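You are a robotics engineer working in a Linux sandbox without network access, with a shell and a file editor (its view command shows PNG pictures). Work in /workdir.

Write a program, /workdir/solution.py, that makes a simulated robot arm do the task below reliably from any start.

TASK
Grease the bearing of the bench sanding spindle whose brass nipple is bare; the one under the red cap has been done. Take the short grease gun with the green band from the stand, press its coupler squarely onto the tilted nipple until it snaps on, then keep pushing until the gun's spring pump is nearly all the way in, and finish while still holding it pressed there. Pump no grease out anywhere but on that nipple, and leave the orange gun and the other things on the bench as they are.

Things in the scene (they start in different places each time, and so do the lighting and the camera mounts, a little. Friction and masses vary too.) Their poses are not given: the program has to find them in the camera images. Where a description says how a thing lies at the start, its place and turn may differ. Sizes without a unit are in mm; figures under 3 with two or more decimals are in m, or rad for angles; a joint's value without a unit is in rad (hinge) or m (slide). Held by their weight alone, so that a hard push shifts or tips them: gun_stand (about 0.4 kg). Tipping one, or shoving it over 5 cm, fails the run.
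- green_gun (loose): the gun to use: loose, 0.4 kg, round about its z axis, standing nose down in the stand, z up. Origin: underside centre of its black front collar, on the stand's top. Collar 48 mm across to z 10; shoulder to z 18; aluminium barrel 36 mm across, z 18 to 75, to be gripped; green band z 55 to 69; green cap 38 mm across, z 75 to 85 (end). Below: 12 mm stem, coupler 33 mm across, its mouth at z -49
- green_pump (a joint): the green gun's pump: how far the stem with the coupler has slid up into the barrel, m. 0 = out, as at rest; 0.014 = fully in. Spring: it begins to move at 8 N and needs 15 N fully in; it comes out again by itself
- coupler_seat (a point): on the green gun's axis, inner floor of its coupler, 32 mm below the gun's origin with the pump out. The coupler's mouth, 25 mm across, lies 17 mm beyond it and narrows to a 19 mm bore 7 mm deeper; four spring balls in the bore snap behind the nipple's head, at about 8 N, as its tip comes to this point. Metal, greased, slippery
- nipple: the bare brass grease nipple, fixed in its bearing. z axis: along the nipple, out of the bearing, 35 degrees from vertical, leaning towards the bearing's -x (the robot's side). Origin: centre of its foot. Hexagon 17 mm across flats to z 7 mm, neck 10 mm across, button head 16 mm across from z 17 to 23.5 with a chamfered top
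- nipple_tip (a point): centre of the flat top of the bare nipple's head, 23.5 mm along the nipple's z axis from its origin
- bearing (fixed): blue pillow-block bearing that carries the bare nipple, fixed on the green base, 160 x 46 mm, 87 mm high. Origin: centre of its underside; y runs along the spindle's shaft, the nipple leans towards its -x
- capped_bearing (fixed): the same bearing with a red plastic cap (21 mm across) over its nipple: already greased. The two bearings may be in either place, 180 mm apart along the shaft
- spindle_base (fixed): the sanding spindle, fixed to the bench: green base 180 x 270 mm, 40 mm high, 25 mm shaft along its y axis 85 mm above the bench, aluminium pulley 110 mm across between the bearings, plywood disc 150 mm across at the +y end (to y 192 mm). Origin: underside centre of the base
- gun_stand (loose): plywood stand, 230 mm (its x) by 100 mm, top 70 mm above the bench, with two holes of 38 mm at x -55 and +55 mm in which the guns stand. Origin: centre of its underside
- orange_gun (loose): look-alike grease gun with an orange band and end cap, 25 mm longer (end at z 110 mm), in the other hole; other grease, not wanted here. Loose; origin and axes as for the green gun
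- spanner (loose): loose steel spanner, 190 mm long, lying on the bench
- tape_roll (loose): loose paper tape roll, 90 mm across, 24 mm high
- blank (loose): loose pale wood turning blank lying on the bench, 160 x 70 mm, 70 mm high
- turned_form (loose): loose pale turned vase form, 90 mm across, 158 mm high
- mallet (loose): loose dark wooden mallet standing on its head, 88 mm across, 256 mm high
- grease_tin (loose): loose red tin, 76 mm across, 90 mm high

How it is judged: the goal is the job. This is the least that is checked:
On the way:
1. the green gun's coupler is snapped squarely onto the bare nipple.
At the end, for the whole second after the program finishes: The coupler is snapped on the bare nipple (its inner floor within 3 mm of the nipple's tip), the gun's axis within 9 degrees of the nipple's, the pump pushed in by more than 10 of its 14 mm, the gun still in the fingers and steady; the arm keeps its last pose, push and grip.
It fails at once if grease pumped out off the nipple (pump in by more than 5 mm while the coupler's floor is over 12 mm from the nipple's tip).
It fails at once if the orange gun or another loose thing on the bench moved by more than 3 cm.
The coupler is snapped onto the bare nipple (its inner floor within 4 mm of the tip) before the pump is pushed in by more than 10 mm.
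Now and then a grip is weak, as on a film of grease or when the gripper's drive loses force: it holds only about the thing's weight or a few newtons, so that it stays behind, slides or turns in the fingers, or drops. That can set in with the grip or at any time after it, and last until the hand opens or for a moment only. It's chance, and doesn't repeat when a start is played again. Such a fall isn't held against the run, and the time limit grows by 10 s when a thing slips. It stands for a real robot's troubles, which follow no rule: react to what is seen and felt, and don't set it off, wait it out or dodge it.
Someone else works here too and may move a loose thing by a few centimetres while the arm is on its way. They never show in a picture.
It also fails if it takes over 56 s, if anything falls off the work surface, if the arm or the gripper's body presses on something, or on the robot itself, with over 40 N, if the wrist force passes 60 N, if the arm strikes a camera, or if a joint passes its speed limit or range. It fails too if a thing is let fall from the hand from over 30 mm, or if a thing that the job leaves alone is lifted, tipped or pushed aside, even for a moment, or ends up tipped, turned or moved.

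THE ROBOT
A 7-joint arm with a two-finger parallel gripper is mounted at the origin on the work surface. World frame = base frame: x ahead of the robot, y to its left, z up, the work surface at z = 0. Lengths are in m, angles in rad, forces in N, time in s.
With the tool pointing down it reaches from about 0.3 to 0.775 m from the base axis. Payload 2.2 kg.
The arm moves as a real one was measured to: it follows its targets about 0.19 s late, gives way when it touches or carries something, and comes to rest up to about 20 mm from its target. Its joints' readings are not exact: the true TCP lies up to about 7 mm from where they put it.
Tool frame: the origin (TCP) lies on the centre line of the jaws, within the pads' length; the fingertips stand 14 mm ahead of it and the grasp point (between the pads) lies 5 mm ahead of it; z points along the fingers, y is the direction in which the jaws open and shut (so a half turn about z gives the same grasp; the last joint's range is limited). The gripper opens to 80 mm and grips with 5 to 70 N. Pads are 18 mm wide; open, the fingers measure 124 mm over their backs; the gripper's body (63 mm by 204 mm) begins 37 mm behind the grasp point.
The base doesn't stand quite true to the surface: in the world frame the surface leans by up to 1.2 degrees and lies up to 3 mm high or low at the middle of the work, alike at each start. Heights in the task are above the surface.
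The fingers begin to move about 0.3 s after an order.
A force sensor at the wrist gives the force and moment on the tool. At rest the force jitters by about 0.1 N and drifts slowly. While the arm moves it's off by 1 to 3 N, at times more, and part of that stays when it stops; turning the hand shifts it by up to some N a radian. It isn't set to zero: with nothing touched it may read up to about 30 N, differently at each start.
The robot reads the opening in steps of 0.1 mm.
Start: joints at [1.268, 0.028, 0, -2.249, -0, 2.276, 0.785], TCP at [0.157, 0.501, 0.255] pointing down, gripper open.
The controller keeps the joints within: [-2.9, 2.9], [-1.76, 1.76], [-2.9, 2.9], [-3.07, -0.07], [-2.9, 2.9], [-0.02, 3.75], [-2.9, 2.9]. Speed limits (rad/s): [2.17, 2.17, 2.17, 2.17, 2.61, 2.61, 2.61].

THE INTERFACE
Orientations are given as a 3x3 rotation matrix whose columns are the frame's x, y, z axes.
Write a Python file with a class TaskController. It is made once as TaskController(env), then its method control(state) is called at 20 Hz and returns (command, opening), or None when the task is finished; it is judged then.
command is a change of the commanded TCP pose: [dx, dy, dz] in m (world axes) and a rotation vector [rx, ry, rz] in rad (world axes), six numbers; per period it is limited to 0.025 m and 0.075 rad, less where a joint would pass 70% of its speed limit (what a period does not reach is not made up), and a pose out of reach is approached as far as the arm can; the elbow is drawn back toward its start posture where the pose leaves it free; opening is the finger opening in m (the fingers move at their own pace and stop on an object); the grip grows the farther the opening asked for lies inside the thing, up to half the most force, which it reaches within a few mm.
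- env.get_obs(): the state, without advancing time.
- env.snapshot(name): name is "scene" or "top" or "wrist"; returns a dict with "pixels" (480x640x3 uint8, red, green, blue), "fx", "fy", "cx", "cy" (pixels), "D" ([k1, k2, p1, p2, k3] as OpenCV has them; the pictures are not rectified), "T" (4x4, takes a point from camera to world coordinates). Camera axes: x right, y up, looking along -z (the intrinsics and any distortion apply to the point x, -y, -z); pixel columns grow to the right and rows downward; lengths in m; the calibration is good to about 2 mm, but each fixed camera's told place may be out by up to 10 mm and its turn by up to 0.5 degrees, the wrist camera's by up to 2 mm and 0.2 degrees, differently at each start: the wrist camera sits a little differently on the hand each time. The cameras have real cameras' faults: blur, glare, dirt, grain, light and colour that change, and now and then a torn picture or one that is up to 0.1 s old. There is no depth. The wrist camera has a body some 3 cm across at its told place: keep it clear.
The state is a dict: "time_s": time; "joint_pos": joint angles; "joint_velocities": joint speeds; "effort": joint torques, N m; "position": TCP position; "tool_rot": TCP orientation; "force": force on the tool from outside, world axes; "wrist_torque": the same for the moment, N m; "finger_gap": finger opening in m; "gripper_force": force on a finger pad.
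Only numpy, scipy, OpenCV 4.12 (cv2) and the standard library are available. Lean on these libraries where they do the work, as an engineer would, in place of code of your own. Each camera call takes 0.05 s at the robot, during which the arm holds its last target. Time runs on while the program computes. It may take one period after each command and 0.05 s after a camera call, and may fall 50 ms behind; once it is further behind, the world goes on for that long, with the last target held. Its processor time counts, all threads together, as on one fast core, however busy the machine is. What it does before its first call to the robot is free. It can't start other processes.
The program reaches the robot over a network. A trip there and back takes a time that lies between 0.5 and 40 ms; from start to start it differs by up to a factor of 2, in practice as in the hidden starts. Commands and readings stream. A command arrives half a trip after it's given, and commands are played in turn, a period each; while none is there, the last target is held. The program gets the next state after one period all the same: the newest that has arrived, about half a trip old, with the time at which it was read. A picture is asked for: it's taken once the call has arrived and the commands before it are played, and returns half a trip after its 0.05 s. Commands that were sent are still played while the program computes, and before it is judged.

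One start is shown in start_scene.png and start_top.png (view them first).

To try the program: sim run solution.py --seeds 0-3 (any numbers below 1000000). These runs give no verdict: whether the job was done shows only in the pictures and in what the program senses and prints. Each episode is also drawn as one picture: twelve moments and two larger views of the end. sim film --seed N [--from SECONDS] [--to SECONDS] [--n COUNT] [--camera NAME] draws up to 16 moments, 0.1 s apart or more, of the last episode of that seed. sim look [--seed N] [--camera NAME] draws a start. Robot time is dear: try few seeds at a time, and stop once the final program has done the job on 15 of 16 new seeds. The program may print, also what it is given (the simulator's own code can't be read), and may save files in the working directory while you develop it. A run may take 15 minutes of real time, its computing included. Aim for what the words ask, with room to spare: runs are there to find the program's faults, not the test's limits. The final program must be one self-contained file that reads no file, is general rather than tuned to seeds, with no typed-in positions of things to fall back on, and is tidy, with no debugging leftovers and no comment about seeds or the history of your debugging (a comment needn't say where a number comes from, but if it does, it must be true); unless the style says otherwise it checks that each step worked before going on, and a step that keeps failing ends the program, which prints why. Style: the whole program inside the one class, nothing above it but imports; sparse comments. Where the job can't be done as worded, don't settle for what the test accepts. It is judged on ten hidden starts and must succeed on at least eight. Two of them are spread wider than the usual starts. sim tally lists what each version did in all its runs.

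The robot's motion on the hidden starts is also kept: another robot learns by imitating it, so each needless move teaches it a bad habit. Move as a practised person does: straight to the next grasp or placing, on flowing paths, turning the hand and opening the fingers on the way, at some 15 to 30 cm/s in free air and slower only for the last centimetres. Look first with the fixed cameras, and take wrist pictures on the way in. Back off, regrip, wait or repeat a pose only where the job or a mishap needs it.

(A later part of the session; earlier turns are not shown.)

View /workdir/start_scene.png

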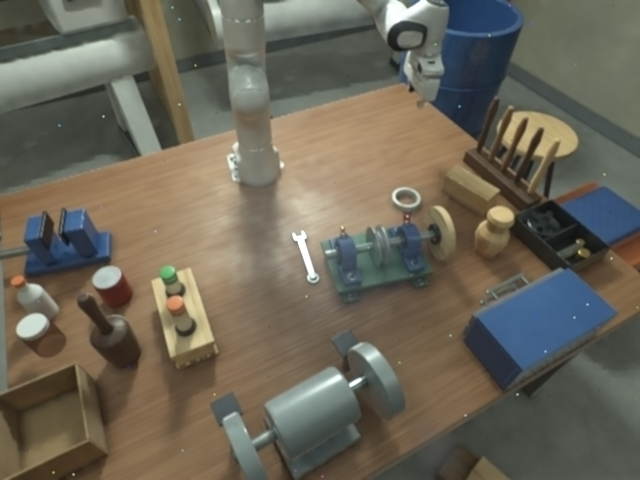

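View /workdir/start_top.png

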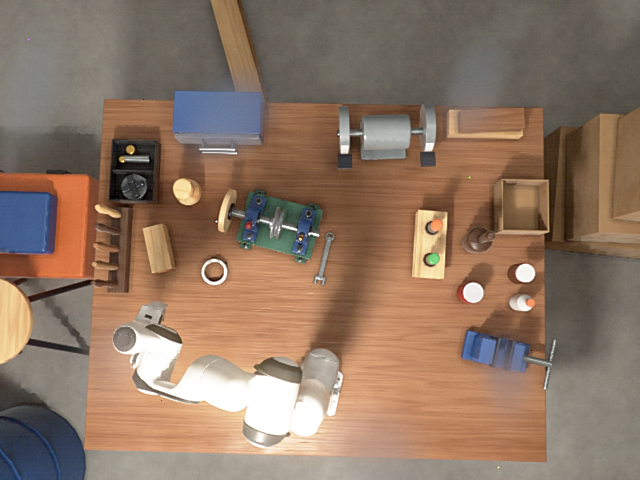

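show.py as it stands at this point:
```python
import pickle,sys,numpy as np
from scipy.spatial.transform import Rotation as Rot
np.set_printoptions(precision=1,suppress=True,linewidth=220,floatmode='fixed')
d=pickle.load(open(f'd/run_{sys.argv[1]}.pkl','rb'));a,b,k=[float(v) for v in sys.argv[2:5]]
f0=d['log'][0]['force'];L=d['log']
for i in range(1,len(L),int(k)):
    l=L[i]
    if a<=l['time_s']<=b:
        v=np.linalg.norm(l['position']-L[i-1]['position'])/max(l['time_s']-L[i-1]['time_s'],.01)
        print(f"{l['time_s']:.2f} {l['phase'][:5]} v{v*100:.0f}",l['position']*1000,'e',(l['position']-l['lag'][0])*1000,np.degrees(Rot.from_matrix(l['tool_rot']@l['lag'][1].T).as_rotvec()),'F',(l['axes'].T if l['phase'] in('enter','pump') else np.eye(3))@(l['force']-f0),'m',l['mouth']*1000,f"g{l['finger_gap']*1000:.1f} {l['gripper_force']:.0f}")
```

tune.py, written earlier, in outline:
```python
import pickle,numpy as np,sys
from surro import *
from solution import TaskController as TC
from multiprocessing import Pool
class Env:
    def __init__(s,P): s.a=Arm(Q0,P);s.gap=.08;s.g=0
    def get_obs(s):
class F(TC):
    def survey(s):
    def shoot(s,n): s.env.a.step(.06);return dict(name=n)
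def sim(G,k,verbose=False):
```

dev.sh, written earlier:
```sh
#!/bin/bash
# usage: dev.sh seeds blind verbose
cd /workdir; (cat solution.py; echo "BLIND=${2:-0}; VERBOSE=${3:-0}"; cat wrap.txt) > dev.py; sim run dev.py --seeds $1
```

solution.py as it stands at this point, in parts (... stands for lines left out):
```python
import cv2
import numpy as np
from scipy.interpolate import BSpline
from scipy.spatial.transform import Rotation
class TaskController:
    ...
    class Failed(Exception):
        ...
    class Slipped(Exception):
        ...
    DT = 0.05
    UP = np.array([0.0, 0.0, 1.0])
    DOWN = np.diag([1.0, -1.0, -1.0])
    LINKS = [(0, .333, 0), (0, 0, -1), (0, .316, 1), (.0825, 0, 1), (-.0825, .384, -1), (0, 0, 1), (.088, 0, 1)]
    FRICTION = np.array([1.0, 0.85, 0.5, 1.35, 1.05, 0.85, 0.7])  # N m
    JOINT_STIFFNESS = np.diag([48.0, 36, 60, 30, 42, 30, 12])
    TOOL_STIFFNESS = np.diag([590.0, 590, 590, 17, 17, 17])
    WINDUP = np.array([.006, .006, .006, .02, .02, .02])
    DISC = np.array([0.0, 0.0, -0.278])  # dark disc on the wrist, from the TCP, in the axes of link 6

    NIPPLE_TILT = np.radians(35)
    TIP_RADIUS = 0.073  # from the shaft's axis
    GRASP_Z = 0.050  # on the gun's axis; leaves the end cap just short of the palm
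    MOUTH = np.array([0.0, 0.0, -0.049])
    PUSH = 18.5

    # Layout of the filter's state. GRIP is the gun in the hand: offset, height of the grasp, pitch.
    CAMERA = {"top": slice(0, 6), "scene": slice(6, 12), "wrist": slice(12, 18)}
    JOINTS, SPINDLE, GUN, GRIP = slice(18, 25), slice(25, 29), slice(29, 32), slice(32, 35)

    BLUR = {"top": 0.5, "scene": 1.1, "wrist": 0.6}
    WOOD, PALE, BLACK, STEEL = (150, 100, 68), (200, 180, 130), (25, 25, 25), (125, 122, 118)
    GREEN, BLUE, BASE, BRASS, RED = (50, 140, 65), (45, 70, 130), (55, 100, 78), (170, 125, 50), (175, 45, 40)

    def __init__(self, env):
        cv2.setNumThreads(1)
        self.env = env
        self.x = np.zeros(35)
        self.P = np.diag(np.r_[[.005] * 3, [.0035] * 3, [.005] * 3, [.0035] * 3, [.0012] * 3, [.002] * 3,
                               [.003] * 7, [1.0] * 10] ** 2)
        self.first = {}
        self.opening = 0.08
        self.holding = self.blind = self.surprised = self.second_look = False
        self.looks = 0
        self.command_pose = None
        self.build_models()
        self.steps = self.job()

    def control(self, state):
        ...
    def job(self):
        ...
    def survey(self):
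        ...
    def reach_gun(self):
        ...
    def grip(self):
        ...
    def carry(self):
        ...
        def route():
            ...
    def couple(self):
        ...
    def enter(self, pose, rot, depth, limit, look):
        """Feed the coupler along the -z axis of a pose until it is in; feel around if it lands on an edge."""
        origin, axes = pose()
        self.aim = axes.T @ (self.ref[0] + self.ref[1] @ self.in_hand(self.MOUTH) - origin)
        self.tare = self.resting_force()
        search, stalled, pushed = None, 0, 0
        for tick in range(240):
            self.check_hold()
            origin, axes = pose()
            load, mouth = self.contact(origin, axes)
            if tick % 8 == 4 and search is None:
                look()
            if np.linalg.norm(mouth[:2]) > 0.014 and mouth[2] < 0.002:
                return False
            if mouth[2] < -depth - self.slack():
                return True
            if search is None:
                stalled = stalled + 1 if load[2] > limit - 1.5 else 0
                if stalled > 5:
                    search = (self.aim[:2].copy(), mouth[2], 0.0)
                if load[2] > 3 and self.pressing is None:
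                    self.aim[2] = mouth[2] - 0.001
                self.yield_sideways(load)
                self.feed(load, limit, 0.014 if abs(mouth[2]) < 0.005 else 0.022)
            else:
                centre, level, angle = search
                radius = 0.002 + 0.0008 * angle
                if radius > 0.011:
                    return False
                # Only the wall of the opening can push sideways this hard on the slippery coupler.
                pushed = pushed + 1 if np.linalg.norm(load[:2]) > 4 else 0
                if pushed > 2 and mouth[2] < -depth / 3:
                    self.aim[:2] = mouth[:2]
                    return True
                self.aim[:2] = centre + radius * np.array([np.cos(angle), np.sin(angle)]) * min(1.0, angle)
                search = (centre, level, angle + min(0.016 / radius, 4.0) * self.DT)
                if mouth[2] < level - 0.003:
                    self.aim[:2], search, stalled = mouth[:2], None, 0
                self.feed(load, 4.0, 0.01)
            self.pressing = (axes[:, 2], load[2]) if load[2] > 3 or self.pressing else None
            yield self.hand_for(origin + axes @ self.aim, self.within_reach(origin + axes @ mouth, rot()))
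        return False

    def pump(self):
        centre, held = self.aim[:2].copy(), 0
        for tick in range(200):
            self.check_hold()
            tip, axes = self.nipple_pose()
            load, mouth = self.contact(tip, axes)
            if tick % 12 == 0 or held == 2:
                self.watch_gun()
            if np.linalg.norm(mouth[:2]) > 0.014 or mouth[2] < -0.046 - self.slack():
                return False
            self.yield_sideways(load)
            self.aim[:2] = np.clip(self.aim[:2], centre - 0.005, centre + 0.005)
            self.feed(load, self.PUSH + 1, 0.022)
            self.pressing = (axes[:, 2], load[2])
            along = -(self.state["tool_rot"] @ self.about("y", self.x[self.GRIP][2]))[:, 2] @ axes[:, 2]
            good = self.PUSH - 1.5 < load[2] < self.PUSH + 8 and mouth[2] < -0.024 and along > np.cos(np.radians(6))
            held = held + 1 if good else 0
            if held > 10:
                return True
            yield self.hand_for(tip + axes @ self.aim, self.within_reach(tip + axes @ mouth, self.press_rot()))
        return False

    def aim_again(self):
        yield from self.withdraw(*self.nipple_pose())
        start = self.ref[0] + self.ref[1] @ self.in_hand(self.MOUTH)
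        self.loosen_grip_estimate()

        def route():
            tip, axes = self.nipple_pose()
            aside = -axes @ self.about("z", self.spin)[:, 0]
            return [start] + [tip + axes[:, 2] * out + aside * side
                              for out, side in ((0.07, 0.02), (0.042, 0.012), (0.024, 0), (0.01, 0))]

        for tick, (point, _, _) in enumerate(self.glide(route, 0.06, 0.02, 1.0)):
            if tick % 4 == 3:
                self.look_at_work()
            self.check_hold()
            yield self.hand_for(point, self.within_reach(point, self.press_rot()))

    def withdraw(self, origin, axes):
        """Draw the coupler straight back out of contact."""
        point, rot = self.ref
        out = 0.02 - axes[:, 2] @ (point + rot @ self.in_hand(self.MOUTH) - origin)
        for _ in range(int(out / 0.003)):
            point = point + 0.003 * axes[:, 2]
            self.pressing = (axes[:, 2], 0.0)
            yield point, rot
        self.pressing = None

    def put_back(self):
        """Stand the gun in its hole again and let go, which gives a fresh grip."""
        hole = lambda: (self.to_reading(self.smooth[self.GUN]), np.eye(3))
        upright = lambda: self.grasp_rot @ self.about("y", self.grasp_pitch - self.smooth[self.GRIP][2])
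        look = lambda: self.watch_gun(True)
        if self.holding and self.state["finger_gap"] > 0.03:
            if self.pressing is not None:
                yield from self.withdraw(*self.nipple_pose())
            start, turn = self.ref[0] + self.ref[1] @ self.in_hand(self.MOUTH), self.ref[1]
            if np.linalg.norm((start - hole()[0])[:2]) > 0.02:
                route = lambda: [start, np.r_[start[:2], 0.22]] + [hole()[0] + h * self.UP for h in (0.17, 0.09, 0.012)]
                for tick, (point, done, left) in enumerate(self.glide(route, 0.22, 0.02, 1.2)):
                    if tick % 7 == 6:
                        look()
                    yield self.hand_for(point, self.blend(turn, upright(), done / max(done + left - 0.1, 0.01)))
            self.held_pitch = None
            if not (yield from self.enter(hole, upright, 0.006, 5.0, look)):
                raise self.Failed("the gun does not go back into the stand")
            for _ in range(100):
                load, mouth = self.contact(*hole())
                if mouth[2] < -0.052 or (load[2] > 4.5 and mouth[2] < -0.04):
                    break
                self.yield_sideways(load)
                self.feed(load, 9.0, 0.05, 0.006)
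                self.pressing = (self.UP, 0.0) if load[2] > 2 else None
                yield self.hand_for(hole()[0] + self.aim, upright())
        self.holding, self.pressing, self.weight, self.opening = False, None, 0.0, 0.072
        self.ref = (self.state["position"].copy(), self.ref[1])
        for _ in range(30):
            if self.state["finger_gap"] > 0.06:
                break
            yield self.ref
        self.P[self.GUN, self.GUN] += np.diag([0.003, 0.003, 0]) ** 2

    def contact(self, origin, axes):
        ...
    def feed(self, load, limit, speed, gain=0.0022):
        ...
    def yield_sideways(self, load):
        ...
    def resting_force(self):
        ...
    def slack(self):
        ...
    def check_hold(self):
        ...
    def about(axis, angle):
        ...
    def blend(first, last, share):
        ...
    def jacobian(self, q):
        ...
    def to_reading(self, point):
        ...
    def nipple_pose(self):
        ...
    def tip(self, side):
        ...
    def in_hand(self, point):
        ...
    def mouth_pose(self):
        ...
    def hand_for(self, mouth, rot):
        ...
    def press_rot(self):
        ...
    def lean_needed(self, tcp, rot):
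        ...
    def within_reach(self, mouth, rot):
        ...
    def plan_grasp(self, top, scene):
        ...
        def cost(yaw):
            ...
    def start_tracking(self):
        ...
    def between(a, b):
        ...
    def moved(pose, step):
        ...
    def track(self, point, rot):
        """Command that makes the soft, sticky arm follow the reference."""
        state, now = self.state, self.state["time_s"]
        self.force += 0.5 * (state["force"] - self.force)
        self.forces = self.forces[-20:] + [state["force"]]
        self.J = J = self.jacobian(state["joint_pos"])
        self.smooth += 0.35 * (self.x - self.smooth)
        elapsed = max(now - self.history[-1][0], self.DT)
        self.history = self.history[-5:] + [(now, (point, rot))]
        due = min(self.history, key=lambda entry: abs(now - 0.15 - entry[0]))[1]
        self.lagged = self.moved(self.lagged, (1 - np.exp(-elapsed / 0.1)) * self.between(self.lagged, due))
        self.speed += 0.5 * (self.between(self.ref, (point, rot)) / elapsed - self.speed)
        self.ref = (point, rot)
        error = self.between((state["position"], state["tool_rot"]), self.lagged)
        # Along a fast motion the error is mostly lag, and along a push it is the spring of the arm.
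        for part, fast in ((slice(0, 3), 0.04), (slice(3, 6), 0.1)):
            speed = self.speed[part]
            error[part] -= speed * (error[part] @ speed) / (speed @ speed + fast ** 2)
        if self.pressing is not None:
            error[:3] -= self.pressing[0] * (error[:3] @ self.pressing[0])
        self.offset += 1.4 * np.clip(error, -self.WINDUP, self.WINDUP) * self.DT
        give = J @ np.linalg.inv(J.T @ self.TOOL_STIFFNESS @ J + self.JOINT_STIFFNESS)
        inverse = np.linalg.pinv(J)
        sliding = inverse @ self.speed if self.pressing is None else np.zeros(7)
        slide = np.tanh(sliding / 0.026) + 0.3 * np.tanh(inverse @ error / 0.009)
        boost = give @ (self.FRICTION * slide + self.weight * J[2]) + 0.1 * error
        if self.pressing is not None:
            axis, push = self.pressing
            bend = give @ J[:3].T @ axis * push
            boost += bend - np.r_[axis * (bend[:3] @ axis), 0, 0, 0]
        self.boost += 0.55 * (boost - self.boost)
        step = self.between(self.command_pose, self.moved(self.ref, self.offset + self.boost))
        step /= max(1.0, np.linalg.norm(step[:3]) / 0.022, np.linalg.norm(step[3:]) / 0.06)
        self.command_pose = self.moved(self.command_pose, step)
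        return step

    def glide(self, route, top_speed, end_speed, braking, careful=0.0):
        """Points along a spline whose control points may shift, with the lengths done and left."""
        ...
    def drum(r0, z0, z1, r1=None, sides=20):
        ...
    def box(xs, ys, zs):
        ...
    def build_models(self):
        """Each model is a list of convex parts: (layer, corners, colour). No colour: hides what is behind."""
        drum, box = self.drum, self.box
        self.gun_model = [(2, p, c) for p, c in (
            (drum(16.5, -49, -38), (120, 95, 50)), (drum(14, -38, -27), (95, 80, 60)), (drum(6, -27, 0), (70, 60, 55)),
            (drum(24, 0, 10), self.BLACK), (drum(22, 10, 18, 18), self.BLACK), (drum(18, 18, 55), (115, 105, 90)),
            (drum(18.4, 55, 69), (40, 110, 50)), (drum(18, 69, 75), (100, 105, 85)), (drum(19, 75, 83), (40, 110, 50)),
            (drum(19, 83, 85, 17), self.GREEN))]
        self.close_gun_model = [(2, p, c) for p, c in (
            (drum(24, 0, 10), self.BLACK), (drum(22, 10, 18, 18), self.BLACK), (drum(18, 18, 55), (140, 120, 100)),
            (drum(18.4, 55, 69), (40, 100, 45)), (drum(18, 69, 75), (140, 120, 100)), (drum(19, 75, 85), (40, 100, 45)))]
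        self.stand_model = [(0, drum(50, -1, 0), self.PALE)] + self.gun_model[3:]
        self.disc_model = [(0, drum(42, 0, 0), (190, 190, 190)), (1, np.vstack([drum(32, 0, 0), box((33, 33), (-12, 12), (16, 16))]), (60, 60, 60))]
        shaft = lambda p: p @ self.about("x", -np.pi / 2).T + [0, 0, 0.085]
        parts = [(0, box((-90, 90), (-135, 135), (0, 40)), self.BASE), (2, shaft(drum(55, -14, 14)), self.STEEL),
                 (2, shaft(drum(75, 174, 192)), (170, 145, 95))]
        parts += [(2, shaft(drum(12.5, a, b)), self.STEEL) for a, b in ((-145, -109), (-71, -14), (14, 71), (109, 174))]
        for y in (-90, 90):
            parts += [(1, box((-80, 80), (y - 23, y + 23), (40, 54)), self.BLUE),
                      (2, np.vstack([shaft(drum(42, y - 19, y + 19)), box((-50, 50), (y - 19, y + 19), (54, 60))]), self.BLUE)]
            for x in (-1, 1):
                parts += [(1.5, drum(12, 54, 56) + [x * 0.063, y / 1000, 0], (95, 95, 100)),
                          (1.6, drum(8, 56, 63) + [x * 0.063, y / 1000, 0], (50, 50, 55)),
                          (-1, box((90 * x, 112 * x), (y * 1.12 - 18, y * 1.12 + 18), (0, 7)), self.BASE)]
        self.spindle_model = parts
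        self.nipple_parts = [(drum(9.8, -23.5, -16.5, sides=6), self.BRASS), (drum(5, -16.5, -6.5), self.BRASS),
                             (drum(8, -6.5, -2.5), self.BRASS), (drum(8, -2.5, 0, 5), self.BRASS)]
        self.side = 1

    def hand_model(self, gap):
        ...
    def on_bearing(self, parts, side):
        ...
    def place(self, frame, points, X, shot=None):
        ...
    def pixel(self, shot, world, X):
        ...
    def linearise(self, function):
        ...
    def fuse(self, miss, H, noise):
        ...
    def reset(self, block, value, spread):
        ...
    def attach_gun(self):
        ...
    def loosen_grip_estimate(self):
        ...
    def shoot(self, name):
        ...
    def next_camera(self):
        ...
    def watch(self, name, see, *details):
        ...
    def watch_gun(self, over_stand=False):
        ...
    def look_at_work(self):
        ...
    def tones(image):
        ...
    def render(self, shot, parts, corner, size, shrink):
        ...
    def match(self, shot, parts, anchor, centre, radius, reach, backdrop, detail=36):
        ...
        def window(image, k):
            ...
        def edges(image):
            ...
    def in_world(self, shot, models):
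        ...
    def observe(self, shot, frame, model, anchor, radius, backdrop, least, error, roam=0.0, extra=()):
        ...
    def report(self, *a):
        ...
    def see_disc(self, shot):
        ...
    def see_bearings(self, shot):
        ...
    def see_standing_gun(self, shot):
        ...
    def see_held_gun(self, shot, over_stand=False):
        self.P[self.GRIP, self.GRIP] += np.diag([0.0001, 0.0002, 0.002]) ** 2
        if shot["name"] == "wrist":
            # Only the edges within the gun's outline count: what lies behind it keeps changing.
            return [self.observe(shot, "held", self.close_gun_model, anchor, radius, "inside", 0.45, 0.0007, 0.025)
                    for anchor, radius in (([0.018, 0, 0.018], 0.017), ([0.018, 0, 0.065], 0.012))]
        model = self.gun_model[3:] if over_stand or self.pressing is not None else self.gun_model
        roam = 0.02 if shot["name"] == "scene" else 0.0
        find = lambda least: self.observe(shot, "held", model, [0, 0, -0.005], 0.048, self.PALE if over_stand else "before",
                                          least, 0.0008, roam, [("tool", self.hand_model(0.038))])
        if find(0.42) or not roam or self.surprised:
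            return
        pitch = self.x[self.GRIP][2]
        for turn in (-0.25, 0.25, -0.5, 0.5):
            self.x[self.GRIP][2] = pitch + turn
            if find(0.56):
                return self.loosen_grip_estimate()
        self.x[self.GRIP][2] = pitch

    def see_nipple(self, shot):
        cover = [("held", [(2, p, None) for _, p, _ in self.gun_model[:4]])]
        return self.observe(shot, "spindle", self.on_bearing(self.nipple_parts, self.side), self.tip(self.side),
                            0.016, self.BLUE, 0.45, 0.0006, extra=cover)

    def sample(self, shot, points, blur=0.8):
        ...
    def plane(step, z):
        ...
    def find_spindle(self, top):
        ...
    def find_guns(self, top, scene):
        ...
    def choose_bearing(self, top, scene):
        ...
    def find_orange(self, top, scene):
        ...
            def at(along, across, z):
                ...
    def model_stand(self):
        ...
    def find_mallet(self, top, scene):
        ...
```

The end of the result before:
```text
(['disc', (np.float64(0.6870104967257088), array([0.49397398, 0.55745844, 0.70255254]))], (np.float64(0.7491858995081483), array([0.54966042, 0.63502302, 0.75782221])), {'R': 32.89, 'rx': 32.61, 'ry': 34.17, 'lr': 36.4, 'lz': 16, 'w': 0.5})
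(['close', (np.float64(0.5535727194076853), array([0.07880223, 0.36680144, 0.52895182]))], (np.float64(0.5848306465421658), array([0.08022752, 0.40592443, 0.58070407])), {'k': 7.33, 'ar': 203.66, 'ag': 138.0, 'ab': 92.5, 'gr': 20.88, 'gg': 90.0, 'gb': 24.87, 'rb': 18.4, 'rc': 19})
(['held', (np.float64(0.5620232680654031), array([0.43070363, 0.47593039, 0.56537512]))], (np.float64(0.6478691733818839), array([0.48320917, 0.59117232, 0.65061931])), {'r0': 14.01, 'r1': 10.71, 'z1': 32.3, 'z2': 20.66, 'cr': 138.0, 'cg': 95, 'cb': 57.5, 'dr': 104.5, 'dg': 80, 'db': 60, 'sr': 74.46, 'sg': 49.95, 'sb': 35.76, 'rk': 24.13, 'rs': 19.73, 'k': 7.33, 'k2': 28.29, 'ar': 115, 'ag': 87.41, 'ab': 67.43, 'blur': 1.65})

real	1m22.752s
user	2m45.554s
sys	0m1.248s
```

```bash
cd /workdir; python3 - <<'E'
s=open('solution.py').read()
def rep(a,b):
    global s
    assert s.count(a)==1,(s.count(a),a); s=s.replace(a,b)
def between(a,b,new):
    global s
    i=s.index(a);j=s.index(b,i); s=s[:i]+new+s[j:]
between("        self.gun_model = [","        self.stand_model = [(0, drum(50",'''        metal, paint = (200, 140, 95), (22, 90, 26)
        self.gun_model = [(2, p, c) for p, c in (
            (drum(14.5, -49, -32), (138, 95, 57)), (drum(11, -32, -21), (104, 80, 60)), (drum(6, -21, 0), (74, 50, 36)),
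            (drum(24, 0, 10), self.BLACK), (drum(20, 10, 18, 18), (28, 28, 28)), (drum(18, 18, 55), (115, 92, 72)),
            (drum(18.4, 55, 69), (40, 110, 50)), (drum(18, 69, 75), (100, 105, 85)), (drum(19, 75, 83), (40, 110, 50)),
            (drum(19, 83, 85, 17), self.GREEN))]
        self.close_gun_model = [(2, p, c) for p, c in (
            (drum(24, 0, 10), self.BLACK), (drum(22, 10, 18, 18), self.BLACK), (drum(18, 18, 55), metal),
            (drum(18.4, 55, 69), paint), (drum(18, 69, 75), metal), (drum(19, 75, 85), paint))]
''')
between("        self.disc_model =","        shaft = ","        self.disc_model = [(1, np.vstack([drum(33.3, 0, 0), box((32, 32), (-17, 17), (11, 11)), [[.0364, 0, .016]]]), (60, 60, 60))]\n")
rep("(200, 180, 130), (25, 25, 25)","(200, 180, 130), (12, 12, 12)")
rep('"scene": 1.1','"scene": 1.5')
rep('"inside", 0.45','"inside", 0.38')
rep("[(2, p, None) for _, p, _ in self.gun_model[:4]]","[(2, self.drum(16.5, -49, -30), None), (2, self.drum(25, 0, 85), None)]")
open('solution.py','w').write(s)
w=open('wrap.txt').read()
w=w.replace("    def shoot(s, name):",'''    def observe(s, shot, frame, model, anchor, *a, **k):
        s.ctx=(shot,frame,anchor); r=super().observe(shot,frame,model,anchor,*a,**k); s.ctx=None; return r
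    ctx=None
    def fuse(s, miss, H, noise):
        if s.ctx:
            sh,fr,an=s.ctx; z=s.pixel(sh,s.place(fr,an,s.x[None],sh),s.x[None])[0,0]+miss
            s.ev.append(({k:v for k,v in sh.items() if k not in('pixels','soft')},fr,np.array(an,float),z,noise.copy(),len(s.log)))
        super().fuse(miss,H,noise)
    def shoot(s, name):''').replace("out=s.out)","out=s.out,ev=s.ev)")
open('wrap.txt','w').write(w)
E
mv d/run_* d/old/; sed -i 's/GRASP_Z = 0.050/GRASP_Z = 0.044/' solution.py; ./dev.sh 3-10 0 0;  sed -i 's/GRASP_Z = 0.044/GRASP_Z = 0.050/' solution.py
```

```text
seed 3: stopped at 22.01 s: the force at the wrist passed 60 N (22.01 s, 0.46 s of it while the program computed)
  peaks (forces smoothed over 0.04 s; joint_speed as a share of its limit): {'wrist_N': 60.06, 'joint_speed': 0.38}
seed 4: ran (17.65 s, 0.3 s of it while the program computed)
  peaks (forces smoothed over 0.04 s; joint_speed as a share of its limit): {'wrist_N': 23.49, 'joint_speed': 0.46}
  printed:
    e3101 wrist mean 127 mouth [ -0.7   2.1 -38.4] grip [ 0.4 47.1 -0.9] spin 1.6 q4min -2.744 cpu max 0.11
seed 5: ran (19.39 s, 0.29 s of it while the program computed)
  peaks (forces smoothed over 0.04 s; joint_speed as a share of its limit): {'wrist_N': 33.9, 'joint_speed': 0.54}
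  printed:
    23e43 wrist mean 0 mouth [ -1.9   0.1 -37.3] grip [-2.5 46.5 -0.1] spin 1.6 q4min -2.866 cpu max 0.05
seed 6: ran (16.02 s, 0.38 s of it while the program computed)
  peaks (forces smoothed over 0.04 s; joint_speed as a share of its limit): {'wrist_N': 18.21, 'joint_speed': 0.52}
  printed:
    24b35 wrist mean 115 mouth [  1.1   0.7 -39. ] grip [-4.1 52.4  9.8] spin 0.0 q4min -3.002 cpu max 0.16
seed 7: ran (18.35 s, 0.33 s of it while the program computed)
  peaks (forces smoothed over 0.04 s; joint_speed as a share of its limit): {'wrist_N': 18.44, 'joint_speed': 0.32}
  printed:
    4d288 wrist mean 47 mouth [  0.7   0.1 -36.5] grip [-2.4 48.3 -1.1] spin 1.6 q4min -2.758 cpu max 0.15
seed 8: ran (16.8 s, 0.3 s of it while the program computed)
  peaks (forces smoothed over 0.04 s; joint_speed as a share of its limit): {'wrist_N': 17.64, 'joint_speed': 0.52}
  printed:
    e58f3 wrist mean 96 mouth [ -0.1  -1.5 -38.5] grip [ 0.2 48.   0.1] spin 1.6 q4min -2.864 cpu max 0.15
seed 9: ran (17.03 s, 0.51 s of it while the program computed)
  peaks (forces smoothed over 0.04 s; joint_speed as a share of its limit): {'wrist_N': 19.0, 'joint_speed': 0.46}
  printed:
    60dc5 wrist mean 100 mouth [  2.6  -2.  -36.7] grip [-1.  46.2 -0.4] spin 1.6 q4min -2.595 cpu max 0.15
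seed 10: stopped at 22.52 s: the force at the wrist passed 60 N (22.52 s, 0.53 s of it while the program computed)
  peaks (forces smoothed over 0.04 s; joint_speed as a share of its limit): {'wrist_N': 60.45, 'joint_speed': 0.45}
seed 3 drawn, picture: /workdir/pics/film_37_3.png
seed 4 drawn, picture: /workdir/pics/film_37_4.png
seed 5 drawn, picture: /workdir/pics/film_37_5.png
seed 6 drawn, picture: /workdir/pics/film_37_6.png
seed 7 drawn, picture: /workdir/pics/film_37_7.png
seed 8 drawn, picture: /workdir/pics/film_37_8.png
seed 9 drawn, picture: /workdir/pics/film_37_9.png
seed 10 drawn, picture: /workdir/pics/film_37_10.png
8 run
```

```bash
cd /workdir; sed -i "s/if r is None or st\['time_s'\]>55:/if r is None or st['time_s']>55 or np.linalg.norm(st['force']-s.log[0]['force'])>48:/" wrap.txt; ./dev.sh 10 0 1; python3 show.py 23e43 11 20 2
```

```text
seed 10: stopped at 19.74 s: the arm or the gripper's body pressed on something with over 40 N (gripper body/arm wrist3 on green_gun_c2) (19.74 s, 0.72 s of it while the program computed)
  peaks (forces smoothed over 0.04 s; joint_speed as a share of its limit): {'wrist_N': 46.58, 'joint_speed': 0.45}
seed 10 drawn, picture: /workdir/pics/film_38_10.png
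1 run
11.01 carry v8 [437.0 156.2 262.6] e [-9.2 -7.4  3.9] [-0.1  0.5 -0.4] F [-0.7  0.1 -5.0] m [ -5.5 -16.3  40.4] g35.4 35
11.18 carry v7 [443.9 161.7 255.5] e [-7.3 -5.1  2.9] [ 0.4  0.6 -0.5] F [-0.6  0.6 -5.2] m [-4.9 -9.3 31.2] g35.4 35
11.28 carry v4 [446.7 164.2 252.5] e [-7.0 -3.6  3.2] [ 0.6  0.6 -0.6] F [-1.0  0.3 -5.0] m [-4.7 -6.2 27.5] g35.4 35
11.38 carry v4 [449.5 166.1 250.0] e [-6.0 -2.2  3.0] [ 0.6  0.4 -0.5] F [-1.0  0.5 -5.1] m [-3.9 -3.9 24.0] g35.4 35
11.47 carry v4 [452.1 167.1 247.2] e [-5.1 -1.4  2.5] [ 0.6  0.3 -0.5] F [-1.4  0.3 -4.5] m [-3.3 -2.5 20.4] g35.4 35
11.57 enter v3 [454.4 167.3 244.7] e [-4.4 -1.3  2.1] [ 0.6  0.3 -0.5] F [-3.3  0.1 -3.5] m [-2.7 -1.9 17.1] g35.4 35
11.68 enter v3 [456.3 167.1 242.7] e [-3.7 -1.4  1.9] [ 0.5  0.2 -0.4] F [-3.2 -0.3 -3.1] m [-2.2 -1.8 14.3] g35.4 35
11.83 enter v2 [459.0 166.9 239.8] e [-3.1 -1.4  2.1] [ 0.4  0.2 -0.3] F [-3.6 -0.2 -3.1] m [-1.5 -1.8 10.4] g35.4 35
11.93 enter v2 [460.2 166.7 238.4] e [-3.0 -1.4  2.4] [ 0.4  0.2 -0.3] F [-3.4 -0.4 -3.2] m [-1.2 -1.9  8.5] g35.4 35
12.03 enter v2 [461.3 166.8 237.1] e [-2.7 -1.2  2.3] [ 0.3  0.1 -0.3] F [-3.2 -0.3 -2.9] m [-1.0 -1.6  6.9] g35.4 35
12.13 enter v2 [462.5 167.1 235.5] e [-2.6 -0.9  2.2] [ 0.2  0.0 -0.2] F [-3.0 -0.0 -3.3] m [-0.8 -1.2  4.9] g35.4 35
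12.29 enter v2 [464.5 167.0 232.6] e [-2.4 -0.7  2.1] [ 0.1 -0.0 -0.2] F [-3.6  0.1 -3.3] m [-0.5 -1.1  1.4] g35.4 35
12.39 enter v1 [465.5 166.6 231.4] e [-2.2 -1.0  2.1] [ 0.1 -0.0 -0.2] F [-3.2 -0.4 -3.3] m [-0.2 -1.5 -0.1] g35.4 35
12.49 enter v1 [466.3 166.5 230.3] e [-2.0 -1.0  1.8] [ 0.0 -0.0 -0.1] F [-3.4 -0.1 -3.1] m [-0.2 -1.5 -1.5] g35.4 35
12.59 enter v2 [466.9 166.7 228.9] e [-2.0 -0.8  1.5] [ 0.0  0.0 -0.1] F [-3.5 -0.2 -3.2] m [-0.5 -1.1 -3.0] g35.4 35
12.76 enter v2 [468.3 166.9 226.6] e [-1.9 -0.4  1.2] [0.0 0.0 0.0] F [-3.4  0.1 -3.4] m [-0.8 -0.6 -5.5] g35.4 35
12.86 enter v1 [469.0 166.7 225.7] e [-1.9 -0.4  1.4] [0.0 0.1 0.0] F [-3.5 -0.3 -3.1] m [-0.7 -0.6 -6.7] g35.4 35
12.96 enter v2 [469.9 166.9 224.6] e [-1.7 -0.2  1.3] [0.0 0.1 0.1] F [-3.5 -0.6 -3.2] m [-0.7 -0.3 -8.0] g35.4 35
13.06 pump v2 [471.1 167.2 223.1] e [-1.6  0.3  1.3] [0.1 0.1 0.2] F [-3.5 -0.0 -3.2] m [ -0.6   0.3 -10.0] g35.4 35
13.22 pump v2 [472.8 166.9 220.0] e [-1.8  0.3  1.1] [0.1 0.2 0.2] F [-4.6 -0.4 -0.8] m [ -1.0   0.4 -13.5] g35.4 35
13.32 pump v2 [472.5 166.7 218.3] e [-2.9  0.3  0.7] [0.0 0.3 0.2] F [-4.5 -0.6 -1.4] m [ -2.5   0.0 -14.8] g35.4 35
13.43 pump v1 [472.9 167.1 217.1] e [-3.5  0.8  0.9] [-0.0  0.4  0.3] F [-3.5 -0.9  0.2] m [ -3.0   0.4 -15.9] g35.4 35
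13.53 pump v2 [474.3 167.4 216.0] e [-3.2  1.2  1.5] [-0.1  0.4  0.3] F [-4.1 -0.8 -0.7] m [ -2.5   0.8 -17.5] g35.4 35
13.62 pump v2 [475.4 166.8 214.1] e [-3.3  0.8  1.3] [-0.1  0.5  0.3] F [-3.8 -0.4 -4.2] m [ -2.8   0.3 -19.8] g35.4 35
13.72 pump v3 [476.4 165.6 211.9] e [-3.5 -0.2  0.9] [-0.1  0.5  0.2] F [-3.5 -0.4 -5.3] m [ -3.1  -0.7 -22.3] g35.4 35
13.88 pump v1 [477.7 166.4 210.2] e [-4.1  0.9  2.1] [0.2 0.3 0.2] F [-5.0 -2.1  6.4] m [ -2.8   0.6 -24.4] g35.4 35
13.98 pump v1 [478.3 166.4 209.2] e [-4.5  1.0  2.5] [0.2 0.2 0.0] F [-4.9 -2.3  7.0] m [ -2.8   0.6 -25.5] g35.4 35
14.08 pump v2 [479.4 167.0 208.1] e [-4.3  1.8  2.8] [ 0.3  0.2 -0.1] F [-5.5 -2.6  7.7] m [ -2.4   1.3 -26.9] g35.4 35
14.18 pump v2 [480.7 167.4 206.6] e [-4.1  2.5  3.0] [ 0.4  0.1 -0.2] F [-5.9 -2.9  9.1] m [ -2.2   1.9 -28.9] g35.4 35
14.28 pump v2 [481.8 167.2 204.8] e [-4.0  2.6  2.9] [ 0.5  0.0 -0.4] F [-5.9 -3.3  9.3] m [ -2.2   1.9 -31.0] g35.4 35
14.38 pump v2 [482.8 166.9 203.3] e [-4.0  2.8  3.1] [ 0.6  0.0 -0.3] F [-6.1 -3.5 10.4] m [ -2.2   1.9 -32.7] g35.4 35
14.54 pump v1 [483.9 166.4 201.6] e [-3.9  3.0  3.8] [ 0.7  0.0 -0.1] F [-6.2 -3.6 11.9] m [ -2.3   2.0 -34.8] g35.4 35
14.64 pump v1 [484.4 166.2 200.9] e [-3.8  3.3  4.1] [ 0.8  0.1 -0.0] F [-6.2 -3.6 12.1] m [ -2.3   2.1 -35.6] g35.4 35
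14.74 pump v1 [484.9 166.0 200.2] e [-3.7  3.5  4.4] [0.8 0.1 0.0] F [-6.5 -3.3 12.5] m [ -2.3   2.1 -36.4] g35.4 35
14.84 pump v1 [485.3 166.3 200.0] e [-3.5  4.3  5.2] [1.0 0.0 0.1] F [-8.9 -6.6 26.1] m [ -2.1   2.7 -36.8] g35.4 35
14.94 pump v0 [485.5 166.5 200.1] e [-3.6  5.1  6.3] [1.0 0.0 0.1] F [-10.2  -7.8  30.5] m [ -1.9   2.9 -36.9] g35.4 35
15.11 pump v0 [485.5 166.6 200.1] e [-2.8  6.1  7.0] [ 1.1 -0.0  0.2] F [-10.6  -8.5  31.7] m [ -1.8   3.1 -37.0] g35.4 35
15.27 pump v0 [485.3 166.3 200.1] e [-2.0  6.4  7.1] [ 1.3 -0.1  0.3] F [-10.3  -8.1  28.9] m [ -1.8   3.2 -37.0] g35.4 35
15.37 pump v0 [485.2 166.2 200.1] e [-1.5  6.2  7.1] [ 1.4 -0.2  0.4] F [-9.3 -7.3 24.6] m [ -1.9   3.2 -37.0] g35.4 35
15.47 pump v0 [485.1 166.0 200.1] e [-0.9  5.9  7.0] [ 1.4 -0.2  0.4] F [-9.4 -6.1 23.6] m [ -1.9   3.1 -37.0] g35.4 35
15.57 pump v0 [485.1 165.9 200.0] e [-0.4  5.7  6.8] [ 1.4 -0.3  0.4] F [-9.4 -5.1 24.1] m [ -1.9   3.0 -37.0] g35.4 35
15.67 pump v0 [485.0 165.8 200.0] e [-0.1  5.5  6.4] [ 1.4 -0.3  0.4] F [-8.4 -4.3 20.3] m [ -1.9   2.9 -37.0] g35.4 35
15.77 pump v0 [484.9 165.9 200.0] e [0.2 5.5 6.0] [ 1.3 -0.3  0.4] F [-7.8 -3.6 17.8] m [ -1.9   2.8 -37.0] g35.4 35
15.98 pump v0 [484.7 166.1 199.8] e [0.4 5.6 5.2] [ 1.0 -0.4  0.4] F [-7.2 -3.0 15.7] m [ -2.0   2.4 -37.0] g35.4 35
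16.08 pump v0 [484.6 166.0 199.7] e [0.3 5.5 5.0] [ 0.8 -0.5  0.4] F [-6.7 -2.3 14.3] m [ -2.0   2.0 -37.0] g35.4 35
16.18 pump v1 [484.3 165.4 199.6] e [0.1 4.9 4.9] [ 0.6 -0.5  0.4] F [-6.6 -1.7 12.3] m [ -2.0   1.2 -37.0] g35.4 35
16.28 pump v0 [484.1 165.1 199.7] e [-0.2  4.6  5.0] [ 0.5 -0.5  0.5] F [-6.3 -1.1 12.2] m [ -2.0   0.7 -36.8] g35.4 35
16.38 pump v0 [483.9 165.1 199.9] e [-0.5  4.5  5.4] [ 0.5 -0.5  0.5] F [-6.1 -0.9 12.2] m [ -2.1   0.6 -36.5] g35.4 35
16.48 pump v0 [483.8 164.8 199.9] e [-0.9  4.2  5.8] [ 0.4 -0.5  0.5] F [-6.0 -0.4 12.0] m [ -2.1   0.2 -36.6] g35.4 35
16.65 pump v0 [483.8 164.3 199.8] e [-1.6  3.9  6.7] [ 0.4 -0.5  0.5] F [-6.3  0.4 12.1] m [ -2.0  -0.3 -36.7] g35.4 35
16.75 pump v0 [483.9 164.1 199.8] e [-1.9  3.8  7.2] [ 0.4 -0.5  0.4] F [-6.4  0.5 12.3] m [ -2.0  -0.4 -36.7] g35.4 35
16.85 pump v0 [483.9 163.9 199.8] e [-2.2  3.6  7.8] [ 0.4 -0.5  0.4] F [-6.3  0.6 12.2] m [ -2.0  -0.7 -36.8] g35.4 35
16.95 pump v0 [483.9 164.0 199.7] e [-2.7  3.8  8.4] [ 0.4 -0.5  0.4] F [-6.0  0.4 12.4] m [ -2.0  -0.6 -36.8] g35.4 35
17.05 pump v0 [483.9 164.2 199.6] e [-3.1  4.0  9.0] [ 0.4 -0.5  0.4] F [-5.7  0.2 12.4] m [ -2.0  -0.5 -36.9] g35.4 35
17.15 pump v0 [483.9 164.3 199.5] e [-3.5  4.2  9.5] [ 0.3 -0.6  0.3] F [-5.2  0.1 12.4] m [ -2.0  -0.5 -37.0] g35.4 35
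17.31 pump v0 [484.0 164.5 199.3] e [-4.3  4.5 10.3] [ 0.2 -0.6  0.3] F [-4.9 -0.0 17.6] m [ -2.1  -0.4 -37.2] g35.4 35
17.41 pump v0 [484.0 164.5 199.3] e [-4.6  4.6 10.8] [ 0.2 -0.6  0.3] F [-5.2 -0.2 19.1] m [ -2.1  -0.3 -37.2] g35.4 35
17.57 pump v0 [484.0 164.7 199.3] e [-4.7  4.8 11.1] [ 0.2 -0.6  0.4] F [-5.6 -0.5 20.2] m [ -2.0  -0.1 -37.2] g35.4 35
17.67 pump v0 [484.1 164.7 199.3] e [-4.6  4.8 11.1] [ 0.2 -0.6  0.4] F [-5.8 -0.6 21.0] m [ -2.0  -0.1 -37.3] g35.4 35
17.77 pump v0 [484.1 164.8 199.3] e [-4.6  4.9 11.1] [ 0.3 -0.6  0.4] F [-6.0 -0.7 21.3] m [ -2.0   0.0 -37.3] g35.4 35
17.87 job v0 [484.1 164.8 199.3] e [-4.6  4.9 11.2] [ 0.3 -0.6  0.4] F [-17.5   1.8  13.8] m [ -1.9   0.1 -37.3] g35.4 35
```

```bash
cd /workdir; python3 - <<'E'
s=open('solution.py').read()
def rep(a,b,n=1):
    global s
    assert s.count(a)==n,(s.count(a),a); s=s.replace(a,b)
def between(a,b,new):
    global s
    i=s.index(a);j=s.index(b,i); s=s[:i]+new+s[j:]
between("        # Along a fast motion","        self.boost += ",'''        inverse = np.linalg.pinv(J)
        give = J @ np.linalg.inv(J.T @ self.TOOL_STIFFNESS @ J + self.JOINT_STIFFNESS)
        boost = give @ (self.weight * J[2])
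        if self.pressing is not None:
            # The lead along a push is the arm's spring. It is laid the way that the arm bends, so the force stays axial.
            lead, bend = error[:3] @ self.pressing, give @ J[:3].T @ self.pressing
            boost += lead * (bend / (bend[:3] @ self.pressing) - np.r_[self.pressing, 0, 0, 0])
            error[:3] = 0 if self.coupled else error[:3] - lead * self.pressing
        # Along a fast motion the error is mostly lag.
        for part, fast in ((slice(0, 3), 0.04), (slice(3, 6), 0.1)):
            speed = self.speed[part]
            error[part] -= speed * (error[part] @ speed) / (speed @ speed + fast ** 2)
        self.offset += 1.4 * np.clip(error, -self.WINDUP, self.WINDUP) * self.DT
        sliding = np.tanh(inverse @ self.speed / 0.026) * (self.pressing is None or self.coupled)
        boost += give @ (self.FRICTION * (sliding + 0.3 * np.tanh(inverse @ error / 0.009))) + 0.1 * error
''')
rep("self.pressing = (axes[:, 2], load[2]) if load[2] > 3 or self.pressing else None","self.pressing = axes[:, 2] if load[2] > 3 else self.pressing")
rep("self.pressing = (axes[:, 2], 0.0)","self.pressing = axes[:, 2]")
rep("self.pressing = (self.UP, 0.0) if","self.pressing = self.UP if")
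rep("        self.pressing = None\n\n    def put_back","        self.pressing, self.coupled = None, False\n\n    def put_back")
rep("self.holding = self.blind =","self.holding = self.coupled = self.blind =")
between("    def pump(self):","    def aim_again",'''    def pump(self):
        centre, home, held = self.aim[:2].copy(), False, 0
        self.coupled = True
        for tick in range(160):
            self.check_hold()
            tip, axes = self.nipple_pose()
            load, mouth = self.contact(tip, axes)
            self.pressing = axes[:, 2]
            if (tick % 12 == 6 and load[2] < 12) or held == 2:
                self.watch_gun()
            if np.linalg.norm(mouth[:2]) > 0.014 or mouth[2] < -0.046 - self.slack():
                return False
            self.yield_sideways(load)
            self.aim[:2] = np.clip(self.aim[:2], centre - 0.006, centre + 0.006)
            home = load[2] > (self.PUMP_IN - 1 if home else self.PUMP_IN + 1.5)
            if not home:
                self.aim[2] -= np.interp(load[2], [11, self.PUMP_IN], [0.024, 0.01]) * self.DT
            elif load[2] > self.PUMP_IN + 10:
                self.aim[2] += 0.004 * self.DT
            along = -(self.state["tool_rot"] @ self.about("y", self.x[self.GRIP][2]))[:, 2] @ axes[:, 2]
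            good = home and load[2] < self.PUMP_IN + 12 and mouth[2] < -0.024 and along > np.cos(np.radians(6))
            held = held + 1 if good else 0
            if held > 12:
                return True
            yield self.hand_for(tip + axes @ self.aim, self.within_reach(tip + axes @ mouth, self.press_rot()))
        return False

''')
rep("    PUSH = 18.5","    PUMP_IN = 15.0  # N")
open('solution.py','w').write(s)
E
cat > simpress.py <<'E'
from tune import *
import sys
np.set_printoptions(precision=1,suppress=True,linewidth=200,floatmode='fixed')
GE=GEO+[((.506,.153,0,.06),(.47,-.21)),((.52,.01,0,-.28),(.49,-.29)),((.465,.115,0,-.07),(.43,-.2)),((.69,.1,0,.2),(.5,-.29))]
class F2(F):
    def survey(s):
        super().survey();s.orange=np.array([-.11,0]);s.plan_grasp(0,0)
    def find_mallet(s,*a):return []
    def watch(s,n,see,*a):return s.shoot(n),True
def run(k,off=(0,0,0),verbose=False):
    r=np.random.default_rng(k);P=dict(PF);P['f']=P['f']*r.uniform(.8,1.3,7);P['delay']+=r.uniform(-.01,.02)
    e=Env(P);c=F2(e);c.geo=GE[k%8];c.side=-1 if k%8 in(5,6) else 1;n=0;S=dict(F=np.zeros(3),pk=0,pump=0,state=0,rim=0)
    def ext(p,R,v):
        W=np.array([0,0,-4.,0,0,0]);tip,ax=c.nipple_pose();a=R@c.in_hand(c.MOUTH);m=ax.T@(p+a-tip)-np.array(off);d=-m[2];rad=np.linalg.norm(m[:2]);f=np.zeros(3);u=m[:2]/(rad+1e-9)
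        if d<=0 or rad>.03: S['state']=0
        else:
            if rad<.0055 and S['state']!=2: S['state']=2
            elif S['state']==0: S['state']=1
            spring=lambda x:0 if x<0 else min(x*8000,8+500*x)+max(0,x-.014)*15000
            if S['state']==1: f[2]=spring(d);S['rim']=max(S['rim'],d);f[:2]=-.15*f[2]*np.tanh((ax.T@v)[:2]/.003)
            else:
                f[:2]=-u*max(0,rad-max(.0012,.0055-d*.5))*6000;f[2]=spring(d-.017)+(5 if .010<d<.0135 else 0)+.4*np.linalg.norm(f[:2])*(d<.008);S['pump']=d-.017
        f=ax@f;S['F']=f;S['pk']=max(S['pk'],np.linalg.norm(f));return W+np.r_[f,np.cross(a,f)]
    t0=None
    while e.a.t<40:
        st=e.get_obs();st['force']=S['F']+r.normal(0,.15,3);u=c.control(st)
        if u is None:break
        if c.opening<.03:
            n+=1
            if n>12:e.gap=.0354;e.g=35
            if n>15:e.a.ext=ext
        e.a.command(*c.command_pose);e.a.step(.05)
        if S['state'] and t0 is None:t0=e.a.t
        if verbose and t0:
            tip,ax=c.nipple_pose();print(round(e.a.t,2),c.coupled,c.aim*1000,ax.T@(c.mouth_pose()[0]-tip)*1000,ax.T@S['F'])
    e.a.step(.5);e.a.step(.5);tip,ax=c.nipple_pose()
    return k,off,f"t {t0:.1f}-{e.a.t-1:.1f} peak {S['pk']:.0f} pump {S['pump']*1000:.1f} rim {S['rim']*1000:.1f}",ax.T@S['F'],'ang %.1f'%np.degrees(np.arccos(-(e.get_obs()['tool_rot']@c.about('y',c.x[c.GRIP][2]))[:,2]@ax[:,2])),c.spin
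if __name__=='__main__':
    J=[(k,(.002,-.002,0)) for k in range(8)]+[(k,(.009*np.cos(k),.009*np.sin(k),.002*(-1)**k)) for k in range(8)]
    with Pool(4) as p:
        for x in p.starmap(run,J):print(x[0],np.array(x[1])*1000,*x[2:])
E
export OMP_NUM_THREADS=1 OPENBLAS_NUM_THREADS=1; time python3 simpress.py
```

```text
At 16.1 s: the coupler is not on the nipple; aiming again
0 [ 2.0 -2.0  0.0] t 11.0-14.0 peak 21 pump 14.2 rim 0.0 [ 1.2 -0.9 17.9] ang 0.2 1.5707963267948966
1 [ 2.0 -2.0  0.0] t 10.9-13.9 peak 22 pump 14.4 rim 0.0 [ 0.6 -1.5 21.0] ang 0.1 1.5707963267948966
2 [ 2.0 -2.0  0.0] t 12.4-15.5 peak 21 pump 14.2 rim 0.0 [ 0.6 -0.6 18.8] ang 0.2 1.5707963267948966
3 [ 2.0 -2.0  0.0] t 10.1-12.8 peak 24 pump 14.3 rim 0.0 [ 1.0 -1.0 20.4] ang 0.0 1.5707963267948966
4 [ 2.0 -2.0  0.0] t 10.9-13.9 peak 22 pump 14.4 rim 0.0 [ 0.7 -1.1 20.8] ang 0.1 1.5707963267948966
5 [ 2.0 -2.0  0.0] t 10.4-14.0 peak 30 pump 14.5 rim 0.0 [-0.0 -0.0 22.7] ang 0.3 1.5707963267948966
6 [ 2.0 -2.0  0.0] t 10.2-12.9 peak 27 pump 14.2 rim 0.0 [ 1.4 -1.1 17.4] ang 0.3 0.0
7 [ 2.0 -2.0  0.0] t 11.2-14.3 peak 22 pump 14.3 rim 0.0 [ 0.4 -1.0 19.9] ang 0.1 1.5707963267948966
0 [9.0 0.0 2.0] t 10.9-16.7 peak 21 pump 14.2 rim 1.0 [ 0.3 -1.1 18.1] ang 0.0 1.5707963267948966
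1 [ 4.9  7.6 -2.0] t 11.0-18.2 peak 22 pump 14.4 rim 0.9 [ 0.4 -1.5 20.6] ang 0.1 1.5707963267948966
2 [-3.7  8.2  2.0] t 12.2-20.0 peak 20 pump 14.2 rim 0.8 [-0.1 -0.1 17.4] ang 0.2 1.5707963267948966
3 [-8.9  1.3 -2.0] t 10.2-18.7 peak 24 pump 14.5 rim 1.0 [ 0.2  0.7 23.0] ang 0.1 1.5707963267948966
4 [-5.9 -6.8  2.0] t 10.7-25.0 peak 23 pump 14.3 rim 1.2 [-0.3 -0.4 19.7] ang 0.3 1.5707963267948966
5 [ 2.6 -8.6 -2.0] t 10.5-16.9 peak 30 pump 14.6 rim 1.1 [-0.8 -1.1 23.6] ang 0.2 1.5707963267948966
6 [ 8.6 -2.5  2.0] t 10.0-16.6 peak 26 pump 14.3 rim 2.2 [ 0.0  0.0 19.5] ang 0.2 0.0
7 [ 6.8  5.9 -2.0] t 11.3-18.2 peak 21 pump 14.3 rim 0.8 [-0.2 -0.5 19.9] ang 0.0 1.5707963267948966

real	0m9.468s
user	0m28.205s
sys	0m0.309s
```

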